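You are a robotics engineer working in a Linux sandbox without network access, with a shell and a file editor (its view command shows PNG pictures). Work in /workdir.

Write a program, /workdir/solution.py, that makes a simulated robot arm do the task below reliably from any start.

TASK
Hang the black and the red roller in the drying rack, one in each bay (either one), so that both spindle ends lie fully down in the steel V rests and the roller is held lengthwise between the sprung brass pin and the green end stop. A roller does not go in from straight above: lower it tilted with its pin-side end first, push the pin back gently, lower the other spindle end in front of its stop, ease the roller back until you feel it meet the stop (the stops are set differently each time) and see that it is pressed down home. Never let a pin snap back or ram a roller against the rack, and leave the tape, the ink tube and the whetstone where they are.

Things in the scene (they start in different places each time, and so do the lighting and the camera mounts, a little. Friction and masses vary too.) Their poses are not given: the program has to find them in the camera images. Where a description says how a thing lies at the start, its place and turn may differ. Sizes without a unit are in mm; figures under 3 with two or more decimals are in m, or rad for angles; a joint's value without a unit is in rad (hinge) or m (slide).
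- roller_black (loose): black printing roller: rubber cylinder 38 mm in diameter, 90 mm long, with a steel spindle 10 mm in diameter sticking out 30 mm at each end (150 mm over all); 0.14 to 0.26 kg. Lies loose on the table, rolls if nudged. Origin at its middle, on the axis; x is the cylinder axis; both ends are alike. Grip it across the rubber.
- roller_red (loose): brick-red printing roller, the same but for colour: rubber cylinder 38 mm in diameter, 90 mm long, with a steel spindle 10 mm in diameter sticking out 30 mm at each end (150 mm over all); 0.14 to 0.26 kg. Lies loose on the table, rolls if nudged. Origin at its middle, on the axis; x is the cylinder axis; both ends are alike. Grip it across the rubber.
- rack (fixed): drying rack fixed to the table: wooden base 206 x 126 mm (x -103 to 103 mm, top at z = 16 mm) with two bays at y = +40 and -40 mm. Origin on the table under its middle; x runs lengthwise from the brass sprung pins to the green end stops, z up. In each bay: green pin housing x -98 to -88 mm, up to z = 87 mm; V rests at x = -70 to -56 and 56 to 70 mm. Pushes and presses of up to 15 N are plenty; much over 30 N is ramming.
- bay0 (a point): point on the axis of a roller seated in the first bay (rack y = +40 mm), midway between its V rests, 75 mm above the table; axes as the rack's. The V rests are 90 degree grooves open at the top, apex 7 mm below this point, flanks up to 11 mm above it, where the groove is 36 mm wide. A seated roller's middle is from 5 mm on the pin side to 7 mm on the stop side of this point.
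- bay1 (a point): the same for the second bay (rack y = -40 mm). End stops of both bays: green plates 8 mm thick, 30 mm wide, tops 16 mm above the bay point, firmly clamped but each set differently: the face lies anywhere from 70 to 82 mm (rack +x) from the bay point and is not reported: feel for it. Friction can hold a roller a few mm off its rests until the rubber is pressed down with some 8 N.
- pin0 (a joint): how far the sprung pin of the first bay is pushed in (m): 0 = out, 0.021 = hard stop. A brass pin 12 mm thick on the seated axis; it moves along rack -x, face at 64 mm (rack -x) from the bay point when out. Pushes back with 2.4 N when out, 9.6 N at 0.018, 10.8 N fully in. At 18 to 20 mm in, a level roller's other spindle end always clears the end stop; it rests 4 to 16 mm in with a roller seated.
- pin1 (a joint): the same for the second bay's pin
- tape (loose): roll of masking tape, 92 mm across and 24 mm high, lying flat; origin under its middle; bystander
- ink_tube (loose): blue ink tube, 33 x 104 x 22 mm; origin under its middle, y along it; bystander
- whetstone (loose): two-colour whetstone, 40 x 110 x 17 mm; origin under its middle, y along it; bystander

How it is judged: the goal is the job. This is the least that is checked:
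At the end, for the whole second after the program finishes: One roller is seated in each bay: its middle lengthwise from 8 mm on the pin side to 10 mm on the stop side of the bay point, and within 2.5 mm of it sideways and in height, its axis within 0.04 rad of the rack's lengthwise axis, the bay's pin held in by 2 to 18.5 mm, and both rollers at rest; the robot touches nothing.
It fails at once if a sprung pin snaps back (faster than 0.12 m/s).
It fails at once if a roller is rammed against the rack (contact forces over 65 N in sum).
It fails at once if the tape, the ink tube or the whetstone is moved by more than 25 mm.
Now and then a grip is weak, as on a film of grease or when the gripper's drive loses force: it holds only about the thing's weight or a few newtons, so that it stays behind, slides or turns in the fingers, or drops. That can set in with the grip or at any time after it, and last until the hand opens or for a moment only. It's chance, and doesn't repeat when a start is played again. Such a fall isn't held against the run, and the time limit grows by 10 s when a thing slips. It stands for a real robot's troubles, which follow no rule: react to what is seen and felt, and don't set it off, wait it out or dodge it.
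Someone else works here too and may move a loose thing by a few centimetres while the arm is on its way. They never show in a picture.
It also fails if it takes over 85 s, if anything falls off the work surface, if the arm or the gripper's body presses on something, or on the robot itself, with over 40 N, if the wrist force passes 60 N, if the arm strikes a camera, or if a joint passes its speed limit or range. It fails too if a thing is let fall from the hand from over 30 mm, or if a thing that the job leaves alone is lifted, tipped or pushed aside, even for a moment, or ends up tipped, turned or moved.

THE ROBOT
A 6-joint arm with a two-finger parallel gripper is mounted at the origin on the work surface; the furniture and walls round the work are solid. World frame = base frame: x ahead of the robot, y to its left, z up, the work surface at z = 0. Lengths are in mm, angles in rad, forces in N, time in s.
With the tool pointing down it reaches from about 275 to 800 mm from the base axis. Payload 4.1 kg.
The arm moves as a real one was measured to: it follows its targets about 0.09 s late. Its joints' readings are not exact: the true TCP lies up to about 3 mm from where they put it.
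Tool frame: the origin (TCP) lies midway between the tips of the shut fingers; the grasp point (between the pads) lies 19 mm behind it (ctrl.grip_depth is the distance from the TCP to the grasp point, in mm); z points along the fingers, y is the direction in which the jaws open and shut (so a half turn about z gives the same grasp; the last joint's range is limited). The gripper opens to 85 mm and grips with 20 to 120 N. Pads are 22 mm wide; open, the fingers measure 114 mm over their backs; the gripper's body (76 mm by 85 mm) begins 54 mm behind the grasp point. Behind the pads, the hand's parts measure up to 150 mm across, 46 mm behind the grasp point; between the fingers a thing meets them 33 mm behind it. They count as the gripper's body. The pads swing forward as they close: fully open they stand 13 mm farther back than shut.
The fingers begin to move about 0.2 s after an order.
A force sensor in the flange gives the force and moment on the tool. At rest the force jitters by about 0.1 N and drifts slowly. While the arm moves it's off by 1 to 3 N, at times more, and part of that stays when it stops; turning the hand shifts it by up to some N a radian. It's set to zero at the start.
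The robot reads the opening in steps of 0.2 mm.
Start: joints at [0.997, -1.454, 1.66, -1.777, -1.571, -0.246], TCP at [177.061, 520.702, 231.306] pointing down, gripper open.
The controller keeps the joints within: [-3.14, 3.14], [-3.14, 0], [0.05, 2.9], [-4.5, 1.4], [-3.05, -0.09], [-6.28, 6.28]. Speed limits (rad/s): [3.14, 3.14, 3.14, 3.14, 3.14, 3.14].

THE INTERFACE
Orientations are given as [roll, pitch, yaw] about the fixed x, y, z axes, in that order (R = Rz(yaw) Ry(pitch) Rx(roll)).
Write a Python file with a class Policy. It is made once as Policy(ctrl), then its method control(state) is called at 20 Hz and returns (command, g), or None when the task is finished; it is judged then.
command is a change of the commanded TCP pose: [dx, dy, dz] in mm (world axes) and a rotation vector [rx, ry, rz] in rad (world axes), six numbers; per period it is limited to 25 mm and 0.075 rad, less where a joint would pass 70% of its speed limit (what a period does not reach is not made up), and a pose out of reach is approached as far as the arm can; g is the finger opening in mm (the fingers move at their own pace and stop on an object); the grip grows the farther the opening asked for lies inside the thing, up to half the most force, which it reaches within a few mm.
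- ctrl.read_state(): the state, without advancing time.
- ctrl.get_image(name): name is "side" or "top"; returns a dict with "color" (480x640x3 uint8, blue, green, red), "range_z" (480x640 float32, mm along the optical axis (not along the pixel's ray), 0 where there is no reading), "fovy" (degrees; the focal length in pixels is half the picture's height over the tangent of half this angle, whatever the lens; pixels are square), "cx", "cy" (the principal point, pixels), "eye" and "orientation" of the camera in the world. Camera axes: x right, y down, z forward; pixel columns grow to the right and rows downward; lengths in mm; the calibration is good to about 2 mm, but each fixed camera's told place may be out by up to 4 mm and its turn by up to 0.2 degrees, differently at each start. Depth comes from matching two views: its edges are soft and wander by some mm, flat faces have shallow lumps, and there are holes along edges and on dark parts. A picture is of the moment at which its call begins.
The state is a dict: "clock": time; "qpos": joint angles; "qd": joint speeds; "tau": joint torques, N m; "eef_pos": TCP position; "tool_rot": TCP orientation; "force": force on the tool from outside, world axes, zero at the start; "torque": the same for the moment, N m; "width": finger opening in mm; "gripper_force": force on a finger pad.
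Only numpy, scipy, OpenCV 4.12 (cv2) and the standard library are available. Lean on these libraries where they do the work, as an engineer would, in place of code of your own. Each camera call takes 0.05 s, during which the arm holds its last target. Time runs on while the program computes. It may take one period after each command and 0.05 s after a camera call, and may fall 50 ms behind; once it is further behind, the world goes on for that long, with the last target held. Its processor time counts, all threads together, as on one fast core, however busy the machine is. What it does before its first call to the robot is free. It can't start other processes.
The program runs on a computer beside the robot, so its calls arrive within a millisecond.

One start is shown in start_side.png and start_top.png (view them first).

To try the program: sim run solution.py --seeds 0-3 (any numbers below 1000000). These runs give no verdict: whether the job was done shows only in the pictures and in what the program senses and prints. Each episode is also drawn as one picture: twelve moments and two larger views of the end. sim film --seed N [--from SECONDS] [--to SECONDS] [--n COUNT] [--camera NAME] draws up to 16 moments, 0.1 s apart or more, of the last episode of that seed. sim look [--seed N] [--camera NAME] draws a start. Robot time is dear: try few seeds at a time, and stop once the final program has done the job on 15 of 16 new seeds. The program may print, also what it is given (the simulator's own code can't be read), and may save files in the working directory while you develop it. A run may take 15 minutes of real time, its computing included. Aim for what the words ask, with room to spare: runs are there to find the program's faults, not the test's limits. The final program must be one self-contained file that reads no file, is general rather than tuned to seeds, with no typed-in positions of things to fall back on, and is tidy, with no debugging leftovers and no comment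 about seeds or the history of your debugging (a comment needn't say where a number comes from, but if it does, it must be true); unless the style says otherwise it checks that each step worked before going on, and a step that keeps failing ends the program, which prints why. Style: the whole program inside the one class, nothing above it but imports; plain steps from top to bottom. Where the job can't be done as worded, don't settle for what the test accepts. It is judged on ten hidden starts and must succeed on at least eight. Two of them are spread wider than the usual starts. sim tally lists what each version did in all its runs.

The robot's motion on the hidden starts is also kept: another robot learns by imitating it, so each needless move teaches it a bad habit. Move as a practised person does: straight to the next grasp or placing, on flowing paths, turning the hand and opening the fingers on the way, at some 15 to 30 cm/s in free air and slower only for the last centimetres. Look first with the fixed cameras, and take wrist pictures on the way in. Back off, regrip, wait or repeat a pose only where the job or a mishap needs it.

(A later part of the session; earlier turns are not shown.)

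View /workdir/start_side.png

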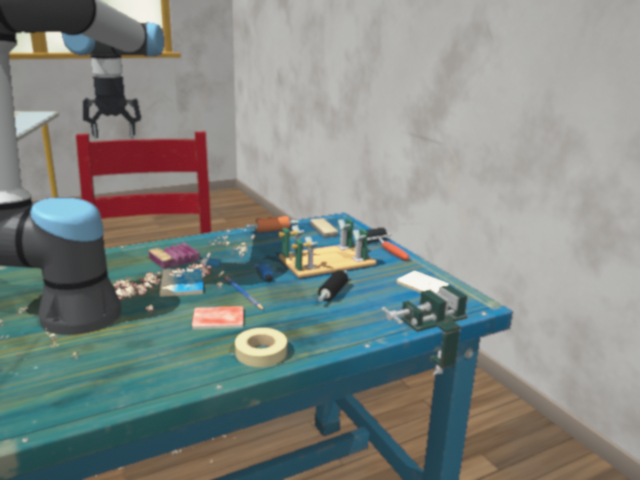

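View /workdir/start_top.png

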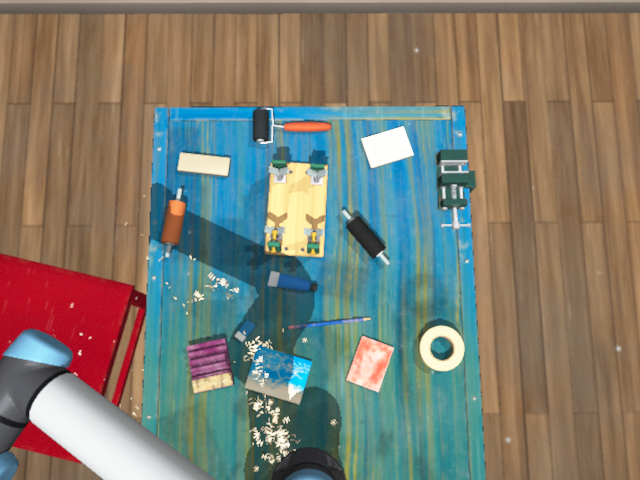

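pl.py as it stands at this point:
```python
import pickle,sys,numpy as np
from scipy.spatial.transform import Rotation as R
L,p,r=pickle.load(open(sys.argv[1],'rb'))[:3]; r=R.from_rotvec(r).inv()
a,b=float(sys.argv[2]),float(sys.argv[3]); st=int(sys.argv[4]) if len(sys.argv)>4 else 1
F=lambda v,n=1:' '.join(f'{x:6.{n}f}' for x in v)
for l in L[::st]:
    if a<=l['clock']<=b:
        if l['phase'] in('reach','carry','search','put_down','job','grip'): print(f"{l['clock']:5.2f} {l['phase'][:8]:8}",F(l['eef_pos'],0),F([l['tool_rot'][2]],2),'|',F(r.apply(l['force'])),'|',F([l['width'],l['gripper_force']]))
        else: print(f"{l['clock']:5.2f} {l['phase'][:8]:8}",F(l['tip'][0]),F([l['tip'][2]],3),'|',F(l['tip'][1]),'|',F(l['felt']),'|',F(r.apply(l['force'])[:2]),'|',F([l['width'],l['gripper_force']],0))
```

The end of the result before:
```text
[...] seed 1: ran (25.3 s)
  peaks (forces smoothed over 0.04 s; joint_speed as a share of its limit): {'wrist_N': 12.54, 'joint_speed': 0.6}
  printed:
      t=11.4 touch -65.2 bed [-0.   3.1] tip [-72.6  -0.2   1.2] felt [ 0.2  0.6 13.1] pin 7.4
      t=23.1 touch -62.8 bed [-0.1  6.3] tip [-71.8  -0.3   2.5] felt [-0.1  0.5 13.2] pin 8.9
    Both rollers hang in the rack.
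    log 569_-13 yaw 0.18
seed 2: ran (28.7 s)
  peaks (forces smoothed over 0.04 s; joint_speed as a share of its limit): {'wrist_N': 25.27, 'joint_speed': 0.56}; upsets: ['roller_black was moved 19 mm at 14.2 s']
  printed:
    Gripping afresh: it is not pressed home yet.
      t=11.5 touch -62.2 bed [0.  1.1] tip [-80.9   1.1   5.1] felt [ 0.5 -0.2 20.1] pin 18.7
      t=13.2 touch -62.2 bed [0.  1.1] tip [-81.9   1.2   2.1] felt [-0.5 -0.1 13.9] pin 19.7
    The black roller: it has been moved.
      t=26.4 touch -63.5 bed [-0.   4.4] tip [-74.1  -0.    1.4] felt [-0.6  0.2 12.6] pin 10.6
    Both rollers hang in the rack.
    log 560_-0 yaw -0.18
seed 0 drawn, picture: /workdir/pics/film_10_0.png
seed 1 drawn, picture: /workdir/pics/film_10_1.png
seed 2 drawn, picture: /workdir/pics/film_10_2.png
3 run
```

```bash
cd /workdir; python3 pl.py logs/L580_41.pkl 2.5 10.8; python3 pl.py logs/L560_-0.pkl 5.5 13.6 | cut -c1-120 > /tmp/b
```

```bash
cd /workdir; python3 pl.py logs/L560_-0.pkl 5.5 13.6
```

```text
 2.50 reach       506    221     41   0.74 |    2.3   -0.8   -2.0 |   63.9    0.0
 2.55 reach       506    221     35   0.74 |    2.5   -0.6   -0.9 |   63.9    0.0
 2.60 reach       506    221     31   0.74 |    2.5   -0.6   -0.6 |   63.9    0.0
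 2.65 reach       506    221     27   0.74 |    3.0   -0.4   -0.3 |   63.9    0.0
 2.70 reach       506    221     23   0.74 |    2.2   -0.3   -0.8 |   63.9    0.0
 2.75 reach       506    221     20   0.74 |    2.2   -0.4   -0.4 |   63.9    0.0
 2.80 reach       506    221     17   0.74 |    2.8   -0.5   -0.5 |   63.9    0.0
 2.85 reach       506    221     13   0.74 |    2.4   -1.2   -0.1 |   63.9    0.0
 2.90 reach       506    221     10   0.74 |    3.1   -0.6   -0.5 |   63.9    0.0
 2.95 grip        506    221      8   0.74 |    2.9   -0.1   -0.3 |   63.9    0.0
 3.00 grip        506    221      6   0.74 |    2.7   -0.6   -0.6 |   63.9    0.0
 3.05 grip        506    221      6   0.74 |    3.0   -0.1   -0.5 |   63.9    0.0
 3.10 grip        506    221      6   0.74 |    3.0    0.2   -0.3 |   63.9    0.0
 3.15 grip        506    221      6   0.74 |    3.1   -0.1   -0.8 |   63.9    0.0
 3.20 grip        506    221      6   0.74 |    3.0   -0.2   -0.4 |   58.1    0.0
 3.25 grip        506    221      6   0.74 |    3.1   -0.1   -0.3 |   50.8    0.0
 3.30 grip        506    221      6   0.74 |    1.7    0.8    0.1 |   43.4    0.5
 3.35 carry       506    221      6   0.74 |   -4.7   -3.6   18.6 |   36.4   58.9
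 3.40 carry       506    221      6   0.74 |    3.4   -0.1   -1.6 |   36.2   59.9
 3.45 carry       506    221      7   0.74 |    2.1   -0.5   -3.3 |   36.2   60.0
 3.50 carry       506    221      9   0.74 |    2.1    0.2   -3.9 |   36.2   60.0
 3.55 carry       505    221     14   0.74 |    2.2   -0.6   -4.6 |   36.2   60.0
 3.60 carry       505    221     20   0.74 |    1.8   -0.8   -5.1 |   36.2   60.1
 3.65 carry       505    221     28   0.74 |    1.9   -0.3   -4.5 |   36.2   60.1
 3.70 carry       506    221     38   0.74 |    2.5   -0.7   -4.0 |   36.2   60.1
 3.75 carry       506    221     51   0.74 |    2.2   -0.2   -4.2 |   36.2   60.1
 3.80 carry       506    221     64   0.74 |    2.7   -0.9   -1.9 |   36.2   60.1
 3.85 carry       506    221     77   0.74 |    2.6   -0.8   -1.4 |   36.2   60.1
 3.90 carry       506    221     88   0.74 |    2.7   -0.8   -2.5 |   36.2   60.1
 3.95 carry       506    221     98   0.74 |    2.2   -0.2   -2.0 |   36.2   60.1
 4.00 carry       506    221    107   0.74 |    1.0    0.7   -1.9 |   36.2   60.1
 4.05 carry       507    220    114   0.73 |    1.6    0.8   -2.3 |   36.2   60.1
 4.10 carry       508    218    120   0.72 |    1.6    0.3   -2.3 |   36.2   60.0
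 4.15 carry       512    213    125   0.69 |    1.4    1.1   -2.1 |   36.2   60.0
 4.20 carry       517    206    130   0.66 |    2.5    0.2   -0.9 |   36.2   60.0
 4.25 carry       523    198    134   0.61 |    3.7   -1.0   -0.8 |   36.2   60.0
 4.30 carry       529    189    136   0.55 |    4.1   -1.3   -1.8 |   36.2   60.0
 4.35 carry       535    181    138   0.49 |    4.0   -2.5   -2.8 |   36.2   60.0
 4.40 carry       541    173    139   0.43 |    3.0   -1.5   -1.8 |   36.2   60.0
 4.45 carry       546    165    139   0.37 |    4.5   -1.4   -2.4 |   36.2   60.0
 4.50 carry       552    157    140   0.30 |    4.3   -2.2   -1.9 |   36.2   60.0
 4.55 carry       557    150    140   0.24 |    4.7   -1.1   -2.2 |   36.2   60.0
 4.60 carry       562    143    140   0.18 |    4.7   -1.9   -1.2 |   36.2   60.0
 4.65 carry       568    135    139   0.12 |    4.9   -2.6   -1.6 |   36.2   60.0
 4.70 carry       574    127    139   0.06 |    4.2   -3.4   -0.2 |   36.2   60.0
 4.75 carry       580    119    137  -0.01 |    4.4   -4.2   -0.1 |   36.2   60.0
 4.80 carry       586    110    135  -0.07 |    4.5   -3.9   -0.9 |   36.2   60.0
 4.85 carry       593    101    132  -0.12 |    5.7   -5.4   -0.8 |   36.2   60.0
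 4.90 carry       599     93    128  -0.16 |    6.0   -5.2   -0.2 |   36.2   60.0
 4.95 carry       603     86    123  -0.19 |    6.2   -5.1   -0.8 |   36.2   60.0
 5.00 carry       606     81    118  -0.20 |    6.1   -5.6   -1.0 |   36.2   60.0
 5.05 carry       608     79    112  -0.21 |    6.0   -5.4   -1.1 |   36.2   60.0
 5.10 carry       610     77    108  -0.21 |    4.9   -5.1   -1.7 |   36.2   60.0
 5.15 carry       610     76    104  -0.21 |    4.5   -5.4   -1.5 |   36.2   60.0
 5.20 settle    -53.0    0.0   15.0  0.300 |  -53.4    0.0   17.4 |    0.0    0.0    0.0 |    4.9   -5.4 |     36     60
 5.25 settle    -53.0    0.0   15.0  0.300 |  -53.3   -0.0   15.6 |    0.0    0.0    0.0 |    5.1   -5.6 |     36     60
 5.30 tare      -53.0    0.0   15.0  0.300 |  -53.3   -0.1   14.9 |    0.0    0.0    0.0 |    5.4   -4.5 |     36     60
 5.35 tare      -53.0    0.0   15.0  0.300 |  -53.3   -0.0   14.7 |    0.0    0.0    0.0 |    5.4   -4.3 |     36     60
 5.40 tare      -53.0    0.0   15.0  0.300 |  -53.2   -0.0   14.7 |    0.0    0.0    0.0 |    5.1   -4.4 |     36     60
 5.45 find_pin  -53.6    0.0   13.5  0.300 |  -53.2   -0.0   14.8 |    0.0   -0.0    0.1 |    5.2   -4.6 |     36     60
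 5.50 find_pin  -54.2    0.0   12.0  0.300 |  -53.2    0.0   14.7 |    0.2   -0.0    0.1 |    5.3   -4.8 |     36     60
 5.55 find_pin  -54.8    0.0   10.5  0.300 |  -53.5    0.0   14.0 |    0.1    0.0    0.9 |    5.5   -4.5 |     36     60
 5.60 find_pin  -55.4    0.0    9.0  0.300 |  -54.0    0.0   12.7 |   -0.0   -0.0    0.1 |    5.0   -4.8 |     36     60
 5.65 find_pin  -56.0    0.0    7.5  0.300 |  -54.7   -0.0   11.1 |   -0.1   -0.0    0.1 |    4.7   -4.6 |     36     60
 5.70 find_pin  -56.6    0.0    6.0  0.300 |  -55.2   -0.0    9.7 |   -0.0   -0.1   -0.3 |    5.3   -4.9 |     36     60
 5.75 find_pin  -57.2    0.0    5.0  0.300 |  -55.8    0.0    8.2 |    0.0   -0.0    0.1 |    5.8   -4.7 |     36     60
 5.80 find_pin  -58.2    0.0    5.0  0.300 |  -56.4   -0.0    6.7 |   -0.1    0.0   -0.4 |    5.3   -4.3 |     36     60
 5.85 find_pin  -59.2    0.0    5.0  0.300 |  -57.1   -0.0    5.5 |   -0.0    0.0   -0.8 |    5.6   -4.2 |     36     60
 5.90 find_pin  -60.2    0.0    5.0  0.300 |  -57.9   -0.0    5.0 |   -0.0   -0.1   -0.1 |    5.7   -4.8 |     36     60
 5.95 find_pin  -61.2    0.0    5.0  0.300 |  -58.8   -0.0    4.8 |    0.1   -0.0   -0.4 |    6.1   -4.7 |     36     60
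 6.00 find_pin  -62.2    0.0    5.0  0.300 |  -59.8   -0.0    4.8 |   -0.0    0.0   -0.0 |    6.0   -4.1 |     36     60
 6.05 find_pin  -63.2    0.0    5.0  0.300 |  -60.8   -0.0    4.8 |   -0.1   -0.1   -0.2 |    5.3   -4.5 |     36     60
 6.10 find_pin  -64.2    0.0    5.0  0.300 |  -61.8   -0.0    4.8 |   -0.1    0.1   -0.5 |    5.4   -3.7 |     36     60
 6.15 find_pin  -65.2    0.0    5.0  0.300 |  -62.8   -0.0    4.8 |    0.0   -0.0   -0.5 |    5.7   -4.2 |     36     60
 6.20 find_pin  -66.2    0.0    5.0  0.300 |  -63.8    0.0    4.8 |    0.1   -0.0   -0.3 |    5.9   -4.3 |     36     60
 6.25 find_pin  -65.7    0.0    4.8  0.300 |  -64.7   -0.0    4.8 |    2.9    0.0   -0.2 |    8.3   -4.6 |     36     60
 6.30 find_pin  -66.1    0.0    4.8  0.300 |  -65.5   -0.0    4.9 |    2.8   -0.0   -0.3 |    8.0   -4.5 |     36     60
 6.35 find_pin  -66.5    0.0    4.8  0.300 |  -65.7   -0.0    4.9 |    3.1    0.1   -0.0 |    8.8   -4.0 |     36     60
 6.40 find_pin  -66.9    0.0    4.8  0.300 |  -65.8   -0.0    4.9 |    3.3    0.2   -0.2 |    8.9   -4.3 |     36     60
 6.45 find_pin  -67.3    0.0    4.8  0.300 |  -66.1   -0.0    4.9 |    3.4    0.1    0.0 |    8.8   -4.1 |     36     60
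 6.50 bed_tip   -67.5    0.0    4.3  0.300 |  -66.5   -0.0    4.9 |    3.5    0.2    0.2 |    8.9   -4.1 |     36     60
 6.55 bed_tip   -67.7    0.0    3.8  0.300 |  -66.8   -0.0    4.9 |    3.6    0.1    0.4 |    8.9   -4.5 |     36     60
 6.60 bed_tip   -67.9    0.0    3.4  0.300 |  -67.1   -0.0    4.6 |    3.8    0.1    1.1 |    9.2   -4.5 |     36     60
 6.65 bed_tip   -68.1    0.0    3.0  0.300 |  -67.3   -0.0    4.2 |    3.9    0.0    1.5 |    9.2   -4.4 |     36     60
 6.70 bed_tip   -68.3    0.0    2.8  0.300 |  -67.5   -0.0    3.8 |    4.0    0.0    2.4 |    9.4   -4.0 |     36     60
 6.75 bed_tip   -68.5    0.0    2.7  0.300 |  -67.6   -0.0    3.5 |    4.0   -0.0    3.3 |    9.4   -4.0 |     36     60
 6.80 bed_tip   -68.7    0.0    2.6  0.300 |  -67.8   -0.0    3.2 |    4.1   -0.1    3.5 |    9.0   -4.2 |     36     60
 6.85 push_pin  -69.9    0.0    3.0  0.292 |  -67.9   -0.0    3.1 |    4.2   -0.0    3.7 |    9.5   -4.2 |     36     60
 6.90 push_pin  -71.1    0.0    3.4  0.284 |  -68.3   -0.0    3.0 |    4.3    0.1    4.4 |    9.1   -4.4 |     36     60
 6.95 push_pin  -72.3    0.0    3.8  0.276 |  -69.0   -0.1    3.2 |    4.7   -0.1    3.8 |    9.4   -4.4 |     36     60
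 7.00 push_pin  -73.5    0.0    4.2  0.268 |  -70.0   -0.1    3.5 |    5.0   -0.1    2.5 |    9.8   -4.3 |     36     60
 7.05 push_pin  -74.7    0.0    4.3  0.260 |  -71.2   -0.1    3.9 |    5.6   -0.1    2.0 |   10.7   -5.1 |     36     60
 7.10 push_pin  -75.9    0.0    4.3  0.252 |  -72.3   -0.1    4.3 |    6.0   -0.1    1.7 |   10.8   -4.1 |     36     60
 7.15 push_pin  -77.1    0.0    4.3  0.244 |  -73.5   -0.1    4.5 |    6.6   -0.1    1.6 |   11.3   -4.4 |     36     60
 7.20 push_pin  -78.3    0.0    4.3  0.236 |  -74.7   -0.1    4.6 |    7.1    0.0    0.8 |   12.1   -3.8 |     36     60
 7.25 push_pin  -79.5    0.0    4.3  0.228 |  -75.8   -0.1    4.6 |    7.6   -0.1   -0.1 |   12.7   -4.4 |     36     60
 7.30 push_pin  -80.7    0.0    4.3  0.220 |  -77.0   -0.1    4.6 |    8.2   -0.1    0.3 |   13.4   -4.9 |     36     60
 7.35 push_pin  -81.9    0.0    4.3  0.212 |  -78.1   -0.1    4.6 |    8.6   -0.1    0.9 |   13.9   -4.6 |     36     60
 7.40 push_pin  -83.1    0.0    4.3  0.204 |  -79.3   -0.1    4.6 |    9.2   -0.0    0.9 |   14.1   -4.8 |     36     60
 7.45 push_pin  -83.8    0.0    4.3  0.196 |  -80.4   -0.1    4.7 |    9.7   -0.0    0.1 |   14.9   -4.8 |     36     60
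 7.50 push_pin  -84.3    0.0    4.3  0.190 |  -81.6   -0.1    4.7 |   10.1    0.1    0.7 |   15.2   -4.4 |     36     60
 7.55 push_pin  -84.7    0.0    4.3  0.190 |  -82.5   -0.1    4.7 |   10.6    0.1    0.4 |   15.5   -3.9 |     36     60
 7.60 push_pin  -85.0    0.0    4.3  0.190 |  -83.1   -0.1    4.7 |   11.0    0.2   -0.1 |   16.0   -4.0 |     36     60
 7.65 push_pin  -85.3    0.0    4.3  0.190 |  -83.5   -0.1    4.8 |   11.1    0.2    0.1 |   16.1   -4.1 |     36     60
 7.70 lower_en  -85.3    0.0    4.3  0.178 |  -83.8   -0.1    4.7 |   11.3    0.3   -0.0 |   16.1   -3.8 |     36     60
 7.75 lower_en  -85.3    0.0    4.3  0.166 |  -84.2   -0.1    4.7 |   11.2    0.0    0.1 |   15.5   -3.9 |     36     60
 7.80 lower_en  -85.3    0.0    4.3  0.154 |  -84.5   -0.1    4.7 |   11.3   -0.1    0.1 |   15.9   -3.8 |     36     60
 7.85 lower_en  -85.3    0.0    4.3  0.142 |  -84.5   -0.1    4.7 |   11.2   -0.0    0.2 |   15.9   -4.3 |     36     60
 7.90 lower_en  -85.3    0.0    4.3  0.130 |  -84.4   -0.1    4.7 |   11.3    0.0    0.1 |   15.5   -3.9 |     36     60
 7.95 lower_en  -85.3    0.0    4.3  0.118 |  -84.4   -0.1    4.7 |   11.3    0.0   -0.3 |   15.2   -4.4 |     36     60
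 8.00 lower_en  -85.3    0.0    4.3  0.106 |  -84.4   -0.1    4.7 |   11.4    0.0   -0.2 |   15.0   -4.5 |     36     60
 8.05 lower_en  -85.3    0.0    4.3  0.094 |  -84.4   -0.1    4.7 |   11.5    0.1   -0.8 |   15.5   -3.7 |     36     60
 8.10 lower_en  -85.3    0.0    4.3  0.082 |  -84.4   -0.1    4.6 |   11.6    0.1   -0.5 |   15.7   -3.7 |     36     60
 8.15 lower_en  -85.3    0.0    4.3  0.070 |  -84.4   -0.1    4.6 |   11.7    0.1   -0.8 |   15.1   -4.4 |     36     60
 8.20 lower_en  -85.3    0.0    4.3  0.058 |  -84.4   -0.1    4.6 |   11.9   -0.0   -0.9 |   15.1   -4.6 |     36     60
 8.25 lower_en  -85.3    0.0    4.3  0.046 |  -84.4   -0.1    4.6 |   11.8   -0.0   -0.8 |   15.1   -5.2 |     36     60
 8.30 lower_en  -85.3    0.0    4.3  0.034 |  -84.4   -0.1    4.6 |   12.1    0.0   -1.2 |   15.4   -4.6 |     36     60
 8.35 lower_en  -85.3    0.0    4.3  0.022 |  -84.4   -0.1    4.6 |   12.2   -0.0   -0.9 |   15.1   -5.4 |     36     60
 8.40 lower_en  -85.3    0.0    4.3  0.010 |  -84.4   -0.1    4.6 |   12.3    0.0   -1.4 |   15.0   -4.7 |     36     60
 8.45 lower_en  -85.3    0.0    4.3  0.000 |  -84.4   -0.1    4.6 |   12.6    0.0   -1.4 |   15.1   -4.3 |     36     60
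 8.50 meet_sto  -84.7    0.0    4.3  0.000 |  -84.4   -0.1    4.5 |   12.7    0.0   -2.1 |   15.9   -4.0 |     36     60
 8.55 meet_sto  -84.1    0.0    4.3  0.000 |  -84.3   -0.1    4.6 |   12.5    0.3   -2.5 |   15.3   -4.0 |     36     60
 8.60 meet_sto  -83.5    0.0    4.3  0.000 |  -83.9   -0.1    4.5 |   12.3    0.2   -2.4 |   15.3   -4.4 |     36     60
 8.65 meet_sto  -82.9    0.0    4.3  0.000 |  -83.5   -0.1    4.5 |   12.1    0.1   -2.3 |   14.9   -4.8 |     36     60
 8.70 meet_sto  -82.3    0.0    4.3  0.000 |  -83.0   -0.1    4.5 |   11.9    0.1   -2.1 |   14.5   -4.5 |     36     60
 8.75 meet_sto  -81.7    0.0    4.3  0.000 |  -82.4   -0.1    4.5 |   11.7    0.0   -2.4 |   14.4   -4.3 |     36     60
 8.80 meet_sto  -81.1    0.0    4.3  0.000 |  -81.9   -0.1    4.5 |   11.5    0.0   -2.3 |   14.3   -4.4 |     36     60
 8.85 meet_sto  -80.5    0.0    4.3  0.000 |  -81.3   -0.1    4.5 |   11.2   -0.0   -2.4 |   13.7   -4.3 |     36     60
 8.90 meet_sto  -79.9    0.0    4.3  0.000 |  -80.7   -0.1    4.5 |   10.9   -0.1   -2.5 |   13.4   -4.6 |     36     60
 8.95 meet_sto  -79.3    0.0    4.3  0.000 |  -80.1   -0.1    4.5 |   10.7   -0.1   -2.1 |   12.7   -4.8 |     36     60
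 9.00 meet_sto  -78.7    0.0    4.3  0.000 |  -79.5   -0.1    4.5 |   10.5   -0.2   -2.0 |   12.9   -5.0 |     36     60
 9.05 meet_sto  -78.1    0.0    4.3  0.000 |  -78.9   -0.1    4.5 |   10.2   -0.2   -2.4 |   12.4   -5.4 |     36     60
 9.10 meet_sto  -77.5    0.0    4.3  0.000 |  -78.4   -0.1    4.4 |   10.0   -0.2   -2.3 |   12.1   -4.9 |     36     60
 9.15 meet_sto  -76.9    0.0    4.3  0.000 |  -77.8   -0.1    4.4 |    9.8   -0.2   -2.1 |   12.2   -4.9 |     36     60
 9.20 meet_sto  -76.3    0.0    4.3  0.000 |  -77.2   -0.1    4.4 |    9.6   -0.2   -2.1 |   12.1   -5.1 |     36     60
 9.25 meet_sto  -75.7    0.0    4.3  0.000 |  -76.7   -0.1    4.4 |    9.3   -0.2   -1.6 |   11.6   -4.9 |     36     60
 9.30 press_ho  -76.1    0.0    4.0  0.000 |  -76.2   -0.1    4.4 |    2.6   -0.9    2.4 |    5.2   -5.6 |     36     60
 9.35 press_ho  -76.2   -0.0    3.7  0.000 |  -76.0   -0.1    4.4 |   -2.7   -1.7    6.9 |    0.1   -6.3 |     36     61
 9.40 press_ho  -76.3   -0.1    3.6  0.000 |  -76.1   -0.1    4.3 |   -2.2   -2.0    8.5 |    0.5   -6.5 |     36     61
 9.45 press_ho  -76.3   -0.1    3.4  0.000 |  -76.1   -0.1    4.2 |   -1.4   -1.9    8.8 |    1.0   -6.4 |     36     61
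 9.50 press_ho  -76.4   -0.1    3.3  0.000 |  -76.1   -0.1    4.1 |   -0.9   -1.5    8.6 |    1.4   -6.2 |     36     61
 9.55 press_ho  -76.4   -0.1    3.1  0.000 |  -76.1   -0.1    4.0 |   -0.5   -1.3    9.0 |    1.9   -5.9 |     36     61
 9.60 press_ho  -76.4   -0.1    3.0  0.000 |  -76.1   -0.1    3.9 |   -0.5   -1.3    9.3 |    2.0   -6.0 |     36     61
 9.65 press_ho  -76.4   -0.1    2.8  0.000 |  -76.1   -0.1    3.7 |   -0.3   -1.3    9.7 |    1.9   -6.4 |     36     61
 9.70 press_ho  -76.5   -0.1    2.7  0.000 |  -76.1   -0.1    3.6 |   -0.2   -1.2    9.8 |    2.1   -6.2 |     36     61
 9.75 press_ho  -76.5   -0.1    2.6  0.000 |  -76.1   -0.1    3.5 |    0.6   -1.1    8.5 |    2.8   -6.2 |     36     61
 9.80 press_ho  -76.4   -0.1    2.4  0.000 |  -76.1   -0.1    3.3 |    0.7   -1.0    8.5 |    3.1   -5.7 |     36     61
 9.85 press_ho  -76.5   -0.1    2.3  0.000 |  -76.1   -0.1    3.2 |    0.4   -1.0    9.6 |    3.2   -5.8 |     36     61
 9.90 press_ho  -76.5   -0.1    2.1  0.000 |  -76.1   -0.0    3.1 |   -0.0   -0.9    9.9 |    2.4   -5.7 |     36     61
 9.95 press_ho  -76.5   -0.1    2.1  0.000 |  -76.1   -0.0    2.9 |   -0.6   -1.0   11.6 |    2.1   -6.0 |     36     61
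10.00 press_ho  -76.5   -0.1    2.0  0.000 |  -76.1   -0.0    2.9 |   -0.6   -1.0   11.5 |    2.1   -6.2 |     36     61
10.05 press_ho  -76.5   -0.1    1.9  0.000 |  -76.1   -0.0    2.8 |   -0.7   -1.0   11.5 |    1.8   -6.2 |     36     61
10.10 press_ho  -76.6   -0.1    1.9  0.000 |  -76.1   -0.0    2.7 |   -0.8   -1.0   12.8 |    1.8   -6.1 |     36     61
10.15 press_ho  -76.6   -0.1    1.8  0.000 |  -76.1   -0.0    2.7 |   -0.5   -1.0   12.6 |    2.3   -5.9 |     36     61
10.20 press_ho  -76.6   -0.1    1.8  0.000 |  -76.1   -0.0    2.6 |   -0.3   -0.9   12.6 |    2.5   -6.0 |     36     61
10.25 release   -76.6   -0.1    1.8  0.000 |  -76.2   -0.0    2.6 |   -0.2   -0.9   12.9 |    2.4   -5.9 |     36     61
10.30 release   -76.6   -0.1    1.8  0.000 |  -76.1   -0.0    2.6 |   -0.1   -0.9   12.9 |    2.8   -6.0 |     36     61
10.35 release   -76.6   -0.1    1.8  0.000 |  -76.1   -0.0    2.6 |   -0.2   -0.8   12.7 |    2.8   -5.9 |     36     61
10.40 release   -76.6   -0.1    1.8  0.000 |  -76.2   -0.0    2.6 |   -0.1   -0.9   12.7 |    2.7   -5.8 |     36     61
10.45 release   -76.6   -0.1    1.8  0.000 |  -76.1   -0.0    2.6 |   -0.2   -0.9   12.7 |    2.7   -5.8 |     36     61
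10.50 release   -76.6   -0.1    1.8  0.000 |  -76.4   -0.1    2.2 |    2.3   -0.2    1.1 |    5.2   -4.8 |     42      0
10.55 reach       587     81     64  -0.21 |    5.2   -4.8    0.3 |   49.5    0.0
10.60 reach       587     81     64  -0.21 |    5.6   -4.8    0.2 |   53.7    0.0
10.65 reach       587     81     65  -0.21 |    5.7   -5.0   -0.4 |   54.1    0.0
10.70 reach       587     81     67  -0.21 |    6.0   -4.6   -0.6 |   54.1    0.0
10.75 reach       587     81     71  -0.21 |    4.8   -5.1   -1.1 |   54.1    0.0
10.80 reach       587     81     78  -0.21 |    5.1   -5.3   -1.5 |   54.1    0.0
```

```text
 5.50 find_pin  -56.0    0.0    7.5  0.300 |  -54.6    0.0   11.2 |    0.0    0.0    0.1 |   -2.1   -1.5 |     36     60
 5.55 find_pin  -56.6    0.0    6.0  0.300 |  -55.2    0.0    9.7 |   -0.0    0.0    0.1 |   -1.8   -1.5 |     36     60
 5.60 find_pin  -57.2    0.0    5.0  0.300 |  -55.7    0.0    8.2 |    0.1    0.0    0.0 |   -1.7   -0.9 |     36     60
 5.65 find_pin  -58.2    0.0    5.0  0.300 |  -56.4    0.0    6.8 |   -0.0    0.0   -0.3 |   -1.6   -1.0 |     36     60
 5.70 find_pin  -59.2    0.0    5.0  0.300 |  -57.0    0.0    5.6 |   -0.1   -0.0    0.2 |   -1.0   -1.4 |     36     60
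 5.75 find_pin  -60.2    0.0    5.0  0.300 |  -57.9    0.0    5.0 |   -0.0    0.0    0.0 |   -1.2   -1.9 |     36     60
 5.80 find_pin  -61.2    0.0    5.0  0.300 |  -58.8   -0.0    4.9 |   -0.0   -0.0    0.4 |   -1.2   -1.5 |     36     60
 5.85 find_pin  -62.2    0.0    5.0  0.300 |  -59.8    0.0    4.9 |   -0.0   -0.0    0.4 |   -1.5   -1.8 |     36     60
 5.90 find_pin  -63.2    0.0    5.0  0.300 |  -60.7    0.0    4.9 |   -0.0   -0.1    0.3 |   -1.7   -1.2 |     36     60
 5.95 find_pin  -64.2    0.0    5.0  0.300 |  -61.7   -0.0    4.9 |   -0.0    0.0   -0.0 |   -1.7   -1.0 |     36     60
 6.00 find_pin  -63.6    0.0    4.9  0.300 |  -62.6    0.0    4.9 |    2.8    0.0    0.3 |    1.3   -1.1 |     36     60
 6.05 find_pin  -64.0    0.0    4.9  0.300 |  -63.4   -0.0    5.0 |    2.8   -0.0    0.3 |    0.5   -1.0 |     36     60
 6.10 find_pin  -64.4    0.0    4.9  0.300 |  -63.6   -0.0    5.0 |    3.1    0.1    0.0 |    1.7   -0.7 |     36     60
 6.15 find_pin  -64.8    0.0    4.9  0.300 |  -63.7   -0.0    5.0 |    3.2    0.1    0.1 |    1.8   -0.6 |     36     60
 6.20 find_pin  -65.2    0.0    4.9  0.300 |  -64.0    0.0    5.0 |    3.3    0.9    0.8 |    2.2    0.1 |     36     60
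 6.25 bed_tip   -65.4    0.0    4.5  0.300 |  -64.4    0.0    5.1 |    1.7   -0.1    0.7 |    0.7   -1.4 |     37     21
 6.30 bed_tip   -65.6    0.0    3.9  0.300 |  -64.9    0.0    4.9 |    0.2    0.1   -0.2 |   -0.2   -1.6 |     38     12
 6.35 bed_tip   -65.8    0.0    3.4  0.300 |  -65.3    0.0    4.6 |    1.7    0.1    0.7 |    0.9   -1.3 |     36     62
 6.40 bed_tip   -66.0    0.0    3.1  0.300 |  -65.3   -0.0    4.3 |    2.7    0.0    1.5 |    1.6   -1.7 |     36     62
 6.45 bed_tip   -66.2    0.0    2.9  0.300 |  -65.5   -0.0    3.9 |    2.7    0.0    2.5 |    1.5   -1.5 |     36     62
 6.50 bed_tip   -66.4    0.0    2.6  0.300 |  -65.6   -0.0    3.5 |    2.9    0.0    1.8 |    1.3   -1.9 |     36     62
 6.55 bed_tip   -66.6    0.0    2.3  0.300 |  -65.8   -0.0    3.2 |    3.0    0.0    2.3 |    1.7   -1.6 |     36     62
 6.60 bed_tip   -66.8    0.0    2.1  0.300 |  -66.0   -0.0    3.0 |    3.1    0.1    2.4 |    1.2   -1.9 |     36     62
 6.65 bed_tip   -67.0    0.0    1.9  0.300 |  -66.2   -0.0    2.7 |    3.2    0.0    2.3 |    1.5   -1.6 |     36     62
 6.70 bed_tip   -67.2    0.0    1.5  0.300 |  -66.4   -0.0    2.5 |    3.1    0.0    1.2 |    1.8   -1.5 |     36     62
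 6.75 bed_tip   -67.4    0.0    1.1  0.300 |  -66.6   -0.0    2.2 |    3.7    0.3    1.1 |    2.6   -0.9 |     36     62
 6.80 bed_tip   -67.6    0.0    0.7  0.300 |  -66.8   -0.0    1.9 |    4.1    0.4    1.5 |    3.2   -0.9 |     36     62
 6.85 bed_tip   -67.8    0.0    0.6  0.300 |  -66.9    0.0    1.6 |    4.4    0.5    2.9 |    3.4   -1.0 |     36     62
 6.90 bed_tip   -68.0    0.0    0.5  0.300 |  -67.0    0.0    1.3 |    4.6    0.6    3.2 |    3.3   -0.6 |     36     62
 6.95 push_pin  -69.2    0.0    0.9  0.292 |  -67.2    0.0    1.1 |    4.9    0.9    3.4 |    3.6   -0.3 |     36     62
 7.00 push_pin  -70.4    0.0    1.3  0.284 |  -67.5    0.0    1.0 |    5.3    1.1    3.8 |    3.9   -0.1 |     36     62
 7.05 push_pin  -71.6    0.0    1.7  0.276 |  -68.3    0.1    1.1 |    5.6    1.1    3.5 |    3.9   -0.3 |     36     62
 7.10 push_pin  -72.8    0.0    2.1  0.268 |  -69.3    0.1    1.4 |    5.8    1.1    2.7 |    3.8   -0.5 |     36     62
 7.15 push_pin  -74.0    0.0    2.3  0.260 |  -70.4    0.1    1.8 |    6.1    0.9    2.4 |    4.7    0.0 |     36     62
 7.20 push_pin  -75.2    0.0    2.3  0.252 |  -71.6    0.0    2.2 |    6.5    0.7    1.5 |    4.1   -0.6 |     36     62
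 7.25 push_pin  -76.4    0.0    2.3  0.244 |  -72.8   -0.0    2.4 |    7.0    0.7    0.8 |    4.2   -0.8 |     36     62
 7.30 push_pin  -77.6    0.0    2.3  0.236 |  -74.0   -0.0    2.5 |    6.7    0.3    0.6 |    4.8   -1.1 |     36     62
 7.35 push_pin  -78.8    0.0    2.3  0.228 |  -75.2   -0.0    2.6 |    7.1    0.2   -0.0 |    4.5   -0.4 |     36     62
 7.40 push_pin  -80.0    0.0    2.3  0.220 |  -76.4   -0.0    2.6 |    7.6    0.3    0.2 |    5.4   -0.5 |     36     62
 7.45 push_pin  -81.1    0.0    2.3  0.212 |  -77.5   -0.0    2.6 |    8.1    0.3   -0.1 |    6.1   -0.9 |     36     62
 7.50 push_pin  -81.9    0.0    2.3  0.204 |  -78.7   -0.1    2.6 |    8.6    0.3    0.0 |    6.2   -0.9 |     36     62
 7.55 push_pin  -82.3    0.0    2.3  0.196 |  -79.8   -0.1    2.6 |    9.0    0.3    0.4 |    6.6   -1.4 |     36     62
 7.60 push_pin  -82.7    0.0    2.3  0.190 |  -80.6   -0.1    2.7 |    9.5    0.2    0.6 |    7.1   -1.1 |     36     62
 7.65 push_pin  -83.0    0.0    2.3  0.190 |  -81.2   -0.1    2.6 |    9.7    0.3   -0.1 |    7.1   -1.5 |     36     62
 7.70 push_pin  -83.3    0.0    2.3  0.190 |  -81.6   -0.1    2.7 |   10.1    0.4   -0.6 |    8.0   -0.9 |     36     62
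 7.75 lower_en  -83.3    0.0    2.3  0.178 |  -81.9   -0.1    2.7 |   10.1    0.4   -0.6 |    7.9   -1.1 |     36     62
 7.80 lower_en  -83.3    0.0    2.3  0.166 |  -82.2   -0.1    2.7 |   10.0    0.2    0.0 |    7.2   -1.1 |     36     62
 7.85 lower_en  -83.3    0.0    2.3  0.154 |  -82.5   -0.0    2.7 |   10.2    0.2   -0.0 |    7.3   -1.3 |     36     62
 7.90 lower_en  -83.3    0.0    2.3  0.142 |  -82.5   -0.1    2.7 |   10.1    0.2   -0.2 |    6.9   -1.8 |     36     62
 7.95 lower_en  -83.3    0.0    2.3  0.130 |  -82.5   -0.1    2.6 |   10.1    0.1    0.4 |    7.2   -1.6 |     36     62
 8.00 lower_en  -83.3    0.0    2.3  0.118 |  -82.5   -0.1    2.6 |   10.1    0.2    0.5 |    7.9   -1.4 |     36     62
 8.05 lower_en  -83.3    0.0    2.3  0.106 |  -82.5   -0.1    2.6 |   10.3    0.2    0.5 |    7.7   -0.5 |     36     62
 8.10 lower_en  -83.3    0.0    2.3  0.094 |  -82.5   -0.1    2.6 |   10.4    0.1    1.2 |    7.7   -1.2 |     36     62
 8.15 lower_en  -83.3    0.0    2.3  0.082 |  -82.5   -0.1    2.6 |   10.5    0.2    0.5 |    7.6   -1.3 |     36     62
 8.20 lower_en  -83.3    0.0    2.3  0.070 |  -82.4   -0.1    2.6 |   10.6    0.3    0.3 |    7.6   -0.9 |     36     62
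 8.25 lower_en  -83.3    0.0    2.3  0.058 |  -82.4   -0.0    2.6 |   10.8    0.4    0.5 |    7.1   -0.6 |     36     62
 8.30 lower_en  -83.3    0.0    2.3  0.046 |  -82.4   -0.0    2.6 |   11.0    0.7    0.9 |    7.3   -0.1 |     36     62
 8.35 lower_en  -83.3    0.0    2.3  0.034 |  -82.3   -0.0    2.7 |   11.0    1.0    2.0 |    7.7   -0.0 |     36     62
 8.40 lower_en  -83.3    0.0    2.3  0.022 |  -82.3    0.0    2.7 |   11.2    1.5    2.4 |    8.2    0.4 |     36     62
 8.45 meet_sto  -82.7    0.1    2.3  0.022 |  -82.2    0.2    2.9 |    6.0    3.3   15.1 |    2.8    2.0 |     36     64
 8.50 press_ho  -81.9    0.4    2.5  0.019 |  -82.0    0.3    3.3 |    3.2    5.1   19.8 |   -0.5    3.4 |     36     64
 8.55 press_ho  -81.8    0.8    2.6  0.016 |  -81.6    0.6    3.5 |    2.2    6.0   19.7 |   -2.3    4.5 |     36     64
 8.60 press_ho  -81.9    1.0    2.8  0.013 |  -81.3    0.8    3.6 |   -0.2    4.9   20.7 |   -4.5    3.1 |     36     65
 8.65 press_ho  -81.9    1.1    3.0  0.010 |  -81.0    1.0    3.8 |   -0.8    2.5   21.6 |   -5.1    0.7 |     36     65
 8.70 press_ho  -81.9    1.1    3.1  0.007 |  -81.0    1.1    4.0 |   -1.6    0.4   22.5 |   -6.4   -1.4 |     36     65
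 8.75 press_ho  -82.0    1.1    3.2  0.004 |  -81.0    1.1    4.2 |   -1.7   -0.3   22.5 |   -6.6   -2.1 |     36     65
 8.80 press_ho  -82.1    1.1    3.3  0.001 |  -81.0    1.2    4.4 |   -2.1   -0.5   24.3 |   -6.9   -2.5 |     36     65
 8.85 press_ho  -82.1    1.1    3.5  0.000 |  -81.0    1.2    4.6 |   -2.5   -0.6   26.0 |   -7.3   -2.2 |     36     65
 8.90 press_ho  -82.2    1.1    3.7  0.000 |  -81.0    1.2    4.7 |   -2.2   -0.5   25.8 |   -6.8   -1.9 |     36     65
 8.95 press_ho  -82.2    1.1    3.8  0.000 |  -81.0    1.2    4.9 |   -0.4   -0.3   23.3 |   -5.1   -1.8 |     36     65
 9.00 press_ho  -82.2    1.1    3.8  0.000 |  -81.0    1.2    5.0 |    1.9   -0.2   20.4 |   -2.8   -1.6 |     36     65
 9.05 press_ho  -82.1    1.1    3.9  0.000 |  -81.0    1.2    5.0 |    3.1    0.1   18.7 |   -1.5   -1.6 |     36     65
 9.10 press_ho  -82.1    1.1    4.0  0.000 |  -81.0    1.2    5.0 |    3.5   -0.0   18.3 |   -1.4   -1.3 |     36     65
 9.15 press_ho  -82.0    1.1    4.1  0.000 |  -81.0    1.2    5.1 |    3.9    0.1   16.7 |   -0.8   -1.6 |     36     65
 9.20 press_ho  -81.9    1.1    4.2  0.000 |  -81.0    1.2    5.1 |    4.1    0.2   15.6 |   -1.0   -1.3 |     36     64
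 9.25 press_ho  -81.8    1.1    4.2  0.000 |  -81.0    1.2    5.2 |    3.8    0.2   15.1 |   -1.0   -1.5 |     36     64
 9.30 press_ho  -81.7    1.1    4.2  0.000 |  -81.0    1.2    5.2 |    3.1    0.1   15.1 |   -1.9   -1.6 |     36     64
 9.35 press_ho  -81.7    1.1    4.3  0.000 |  -80.9    1.2    5.2 |    2.4    0.1   15.5 |   -2.5   -1.5 |     36     64
 9.40 press_ho  -81.7    1.1    4.3  0.000 |  -80.9    1.1    5.2 |    1.8   -0.0   15.7 |   -3.2   -1.6 |     36     64
 9.45 press_ho  -81.6    1.1    4.4  0.000 |  -80.9    1.2    5.2 |    1.6   -0.1   15.0 |   -3.6   -1.6 |     36     64
 9.50 press_ho  -81.6    1.1    4.2  0.000 |  -80.9    1.1    5.2 |    1.5   -0.0   14.8 |   -3.2   -1.6 |     36     64
 9.55 press_ho  -81.6    1.1    4.1  0.000 |  -80.9    1.2    5.3 |    1.1   -0.1   15.5 |   -4.1   -1.7 |     36     64
 9.60 press_ho  -81.6    1.1    4.0  0.000 |  -80.9    1.2    5.2 |   -0.4   -0.3   17.8 |   -5.3   -2.1 |     36     64
 9.65 press_ho  -81.7    1.1    4.0  0.000 |  -80.9    1.2    5.2 |   -1.6   -0.4   19.9 |   -6.6   -2.2 |     36     64
 9.70 press_ho  -81.7    1.1    4.0  0.000 |  -80.9    1.2    5.2 |   -1.8   -0.5   20.7 |   -6.9   -2.1 |     36     64
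 9.75 press_ho  -81.8    1.1    4.0  0.000 |  -80.9    1.1    5.2 |   -1.2   -0.5   20.4 |   -6.3   -2.1 |     36     64
 9.80 press_ho  -81.8    1.1    4.0  0.000 |  -80.9    1.2    5.2 |   -0.3   -0.4   19.3 |   -5.2   -2.0 |     36     64
 9.85 press_ho  -81.8    1.1    4.0  0.000 |  -80.9    1.2    5.2 |    0.3   -0.3   18.8 |   -4.8   -2.0 |     36     64
 9.90 press_ho  -81.8    1.1    4.0  0.000 |  -80.9    1.2    5.2 |    0.3   -0.3   18.9 |   -4.8   -1.8 |     36     64
 9.95 press_ho  -81.8    1.1    3.9  0.000 |  -80.9    1.2    5.2 |    0.2   -0.2   19.2 |   -5.0   -1.7 |     36     64
10.00 press_ho  -81.8    1.1    3.9  0.000 |  -80.9    1.2    5.1 |   -0.1   -0.3   19.9 |   -5.2   -1.9 |     36     64
10.05 press_ho  -81.8    1.1    3.9  0.000 |  -80.9    1.1    5.1 |   -0.1   -0.3   20.3 |   -5.1   -2.1 |     36     64
10.10 press_ho  -81.8    1.1    3.9  0.000 |  -80.9    1.2    5.1 |   -0.1   -0.3   19.7 |   -5.3   -1.8 |     36     64
10.15 press_ho  -81.8    1.1    3.9  0.000 |  -80.9    1.2    5.1 |    0.2   -0.3   19.7 |   -4.8   -2.0 |     36     64
10.20 press_ho  -81.8    1.1    3.9  0.000 |  -80.9    1.2    5.1 |    0.3   -0.3   19.9 |   -4.8   -1.9 |     36     64
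10.25 press_ho  -81.9    1.1    3.9  0.000 |  -80.9    1.2    5.1 |    0.4   -0.3   19.5 |   -4.7   -2.0 |     36     64
10.30 press_ho  -81.9    1.1    3.9  0.000 |  -80.9    1.2    5.1 |    0.4   -0.3   19.7 |   -4.6   -2.0 |     36     64
10.35 press_ho  -81.9    1.1    3.9  0.000 |  -80.9    1.2    5.1 |    0.3   -0.2   19.9 |   -5.0   -1.9 |     36     64
10.40 press_ho  -81.9    1.1    3.9  0.000 |  -80.9    1.2    5.1 |    0.3   -0.4   20.0 |   -4.9   -1.9 |     36     64
10.45 press_ho  -81.9    1.1    3.9  0.000 |  -80.9    1.2    5.1 |    0.3   -0.2   19.9 |   -4.8   -1.9 |     36     64
10.50 press_ho  -81.9    1.1    3.9  0.000 |  -80.9    1.2    5.1 |    0.4   -0.2   20.0 |   -4.7   -1.9 |     36     64
10.55 press_ho  -81.9    1.1    3.9  0.000 |  -80.9    1.1    5.1 |    0.4   -0.2   19.9 |   -4.7   -1.7 |     36     64
10.60 press_ho  -81.9    1.1    3.9  0.000 |  -80.9    1.2    5.1 |    0.4   -0.3   20.0 |   -4.8   -1.9 |     36     64
10.65 press_ho  -81.9    1.1    3.9  0.000 |  -80.9    1.2    5.1 |    0.5   -0.3   20.0 |   -4.6   -2.0 |     36     64
10.70 press_ho  -81.9    1.1    3.9  0.000 |  -80.9    1.2    5.1 |    0.5   -0.2   19.8 |   -4.3   -1.7 |     36     64
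10.75 press_ho  -81.9    1.1    3.9  0.000 |  -80.9    1.1    5.1 |    0.5   -0.3   19.6 |   -4.5   -1.8 |     36     64
10.80 press_ho  -81.9    1.1    3.9  0.000 |  -80.9    1.1    5.1 |    0.5   -0.3   20.3 |   -4.7   -1.9 |     36     64
10.85 press_ho  -81.9    1.1    3.9  0.000 |  -80.9    1.2    5.1 |    0.4   -0.2   20.1 |   -4.5   -2.0 |     36     64
10.90 press_ho  -81.9    1.1    3.9  0.000 |  -80.9    1.1    5.1 |    0.5   -0.2   20.1 |   -4.5   -1.9 |     36     64
10.95 press_ho  -81.9    1.1    3.9  0.000 |  -80.9    1.2    5.1 |    0.5   -0.2   20.1 |   -4.5   -2.0 |     36     64
11.00 press_ho  -81.9    1.1    3.9  0.000 |  -80.9    1.2    5.1 |    0.5   -0.2   19.9 |   -4.4   -1.8 |     36     64
11.05 press_ho  -81.9    1.1    3.9  0.000 |  -80.9    1.2    5.1 |    0.5   -0.3   19.7 |   -4.4   -1.9 |     36     64
11.10 press_ho  -81.9    1.1    3.9  0.000 |  -80.9    1.2    5.1 |    0.5   -0.3   19.9 |   -4.5   -1.8 |     36     64
11.15 press_ho  -81.9    1.1    3.9  0.000 |  -80.9    1.2    5.1 |    0.5   -0.3   19.6 |   -4.5   -2.1 |     36     64
11.20 press_ho  -81.9    1.1    3.9  0.000 |  -80.9    1.2    5.1 |    0.4   -0.3   20.4 |   -4.7   -1.7 |     36     64
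11.25 press_ho  -81.9    1.1    3.9  0.000 |  -80.9    1.1    5.1 |    0.3   -0.3   19.9 |   -4.9   -1.8 |     36     64
11.30 press_ho  -81.9    1.1    3.9  0.000 |  -80.9    1.2    5.1 |    0.4   -0.3   20.1 |   -4.7   -1.9 |     36     64
11.35 press_ho  -81.9    1.1    3.9  0.000 |  -80.9    1.2    5.1 |    0.5   -0.3   20.2 |   -4.4   -1.9 |     36     64
11.40 press_ho  -81.9    1.1    3.9  0.000 |  -80.9    1.2    5.1 |    0.6   -0.2   19.9 |   -4.2   -1.9 |     36     64
11.45 press_ho  -81.9    1.1    3.9  0.000 |  -80.9    1.2    5.1 |    0.6   -0.2   19.7 |   -4.4   -2.2 |     36     64
11.50 release   -81.9    1.1    3.9  0.000 |  -80.9    1.1    5.1 |    0.5   -0.2   20.1 |   -4.6   -2.3 |     36     64
11.55 release   -81.9    1.1    3.9  0.000 |  -80.9    1.2    5.1 |    0.5   -0.3   20.3 |   -4.6   -1.8 |     36     64
11.60 release   -81.9    1.1    3.9  0.000 |  -80.9    1.2    5.1 |    0.4   -0.2   20.2 |   -4.7   -2.0 |     36     64
11.65 release   -81.9    1.1    3.9  0.000 |  -80.9    1.2    5.1 |    0.5   -0.3   20.5 |   -4.7   -2.3 |     36     64
11.70 release   -81.9    1.1    3.9  0.000 |  -80.9    1.1    5.1 |    0.4   -0.3   20.1 |   -4.6   -2.0 |     36     64
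11.75 release   -81.9    1.1    3.9  0.000 |  -81.4    1.2    4.5 |    2.0   -0.1    1.4 |   -1.1   -1.3 |     42      0
11.80 regrip    -81.9    1.0    3.6  0.000 |  -81.8    1.1    4.1 |    2.1   -0.0    1.9 |   -1.2   -1.0 |     49      0
11.85 regrip    -81.9    0.8    3.4  0.000 |  -81.9    1.1    3.9 |    2.3   -0.1    2.2 |   -0.5   -1.2 |     54      0
11.90 regrip    -81.9    0.7    3.2  0.000 |  -81.8    1.0    3.8 |    2.3    0.0    2.2 |   -0.7   -1.3 |     54      0
11.95 regrip    -81.9    0.6    3.0  0.000 |  -81.9    0.9    3.6 |    2.3    0.0    2.4 |   -0.6   -1.3 |     54      0
12.00 regrip    -81.9    0.4    2.8  0.000 |  -81.9    0.8    3.4 |    2.2   -0.0    2.1 |   -0.4   -1.3 |     54      0
12.05 regrip    -81.9    0.3    2.5  0.000 |  -81.9    0.7    3.1 |    2.3   -0.0    2.0 |   -0.4   -1.4 |     54      0
12.10 regrip    -81.9    0.2    2.3  0.000 |  -81.9    0.5    2.9 |    2.2   -0.0    1.7 |   -0.5   -1.3 |     54      0
12.15 regrip    -81.9    0.0    2.1  0.000 |  -81.9    0.4    2.7 |    2.3   -0.0    1.9 |   -0.7   -0.9 |     54      0
12.20 grip        561     40     64  -0.18 |   -0.9   -1.2    0.3 |   54.1    0.0
12.25 grip        561     40     64  -0.18 |   -0.6   -1.2    0.2 |   54.1    0.0
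12.30 grip        561     40     64  -0.18 |   -0.8   -1.1    0.3 |   54.1    0.0
12.35 grip        561     40     64  -0.18 |   -0.4   -1.3    0.2 |   54.1    0.0
12.40 grip        561     40     64  -0.18 |   -0.6   -1.3    0.3 |   54.1    0.0
12.45 grip        561     40     64  -0.18 |   -0.6   -1.3   -0.1 |   48.1    0.0
12.50 grip        561     40     64  -0.18 |   -0.6   -1.5   -0.1 |   40.8    0.0
12.55 press_ho  -81.9    0.4    1.9  0.000 |  -81.8    0.8    2.3 |   -1.2    7.3    7.4 |   -4.7    5.6 |     36     62
12.60 press_ho  -81.9    0.8    1.7  0.000 |  -81.9    0.9    2.4 |    0.1    7.3    6.5 |   -3.4    5.5 |     36     62
12.65 press_ho  -82.0    1.1    1.5  0.000 |  -81.9    1.0    2.3 |   -1.6    4.9    9.9 |   -5.1    3.2 |     36     62
12.70 press_ho  -82.1    1.1    1.5  0.000 |  -81.8    1.1    2.2 |   -3.6    2.1   13.7 |   -6.8    0.1 |     36     62
12.75 press_ho  -82.2    1.1    1.6  0.000 |  -81.9    1.1    2.2 |   -4.3    0.1   14.8 |   -7.6   -1.4 |     36     62
12.80 press_ho  -82.3    1.1    1.6  0.000 |  -81.9    1.2    2.2 |   -3.3   -0.5   14.0 |   -6.6   -1.8 |     36     62
12.85 press_ho  -82.4    1.1    1.5  0.000 |  -81.9    1.2    2.2 |   -1.7   -0.5   12.9 |   -5.4   -1.9 |     36     62
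12.90 press_ho  -82.4    1.1    1.5  0.000 |  -81.9    1.2    2.2 |   -0.5   -0.2   11.8 |   -4.0   -1.7 |     36     62
12.95 press_ho  -82.4    1.1    1.4  0.000 |  -81.9    1.2    2.1 |   -0.1   -0.1   11.9 |   -3.3   -1.9 |     36     62
13.00 press_ho  -82.4    1.1    1.4  0.000 |  -81.9    1.2    2.1 |   -0.3   -0.1   12.6 |   -3.4   -1.8 |     36     62
13.05 press_ho  -82.4    1.1    1.3  0.000 |  -81.9    1.2    2.1 |   -0.6   -0.1   13.5 |   -3.9   -1.5 |     36     62
13.10 press_ho  -82.5    1.1    1.4  0.000 |  -81.9    1.2    2.1 |   -0.7   -0.2   14.2 |   -4.1   -1.6 |     36     62
13.15 release   -82.5    1.1    1.4  0.000 |  -81.9    1.2    2.1 |   -0.5   -0.1   13.9 |   -3.8   -1.6 |     36     62
13.20 release   -82.5    1.1    1.4  0.000 |  -81.9    1.2    2.1 |   -0.1   -0.1   13.5 |   -3.6   -1.5 |     36     62
13.25 release   -82.5    1.1    1.4  0.000 |  -82.0    1.2    2.1 |   -0.0   -0.1   13.8 |   -3.7   -1.6 |     36     62
13.30 release   -82.5    1.1    1.4  0.000 |  -81.9    1.2    2.1 |   -0.0   -0.1   13.6 |   -3.6   -1.7 |     36     62
13.35 release   -82.5    1.1    1.4  0.000 |  -81.9    1.2    2.1 |    0.0   -0.0   13.3 |   -3.6   -1.8 |     36     62
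13.40 release   -82.5    1.1    1.4  0.000 |  -82.3    1.2    1.7 |    2.2   -0.0    1.9 |   -1.6   -2.0 |     42      0
13.45 reach       561     41     63  -0.18 |   -1.9   -2.1    0.3 |   49.3    0.0
13.50 reach       560     41     63  -0.18 |   -1.6   -2.0   -0.1 |   53.7    0.0
13.55 reach       560     41     64  -0.18 |   -1.8   -1.7   -0.9 |   54.1    0.0
13.60 reach       560     41     67  -0.18 |   -1.5   -1.7   -1.4 |   54.1    0.0
```

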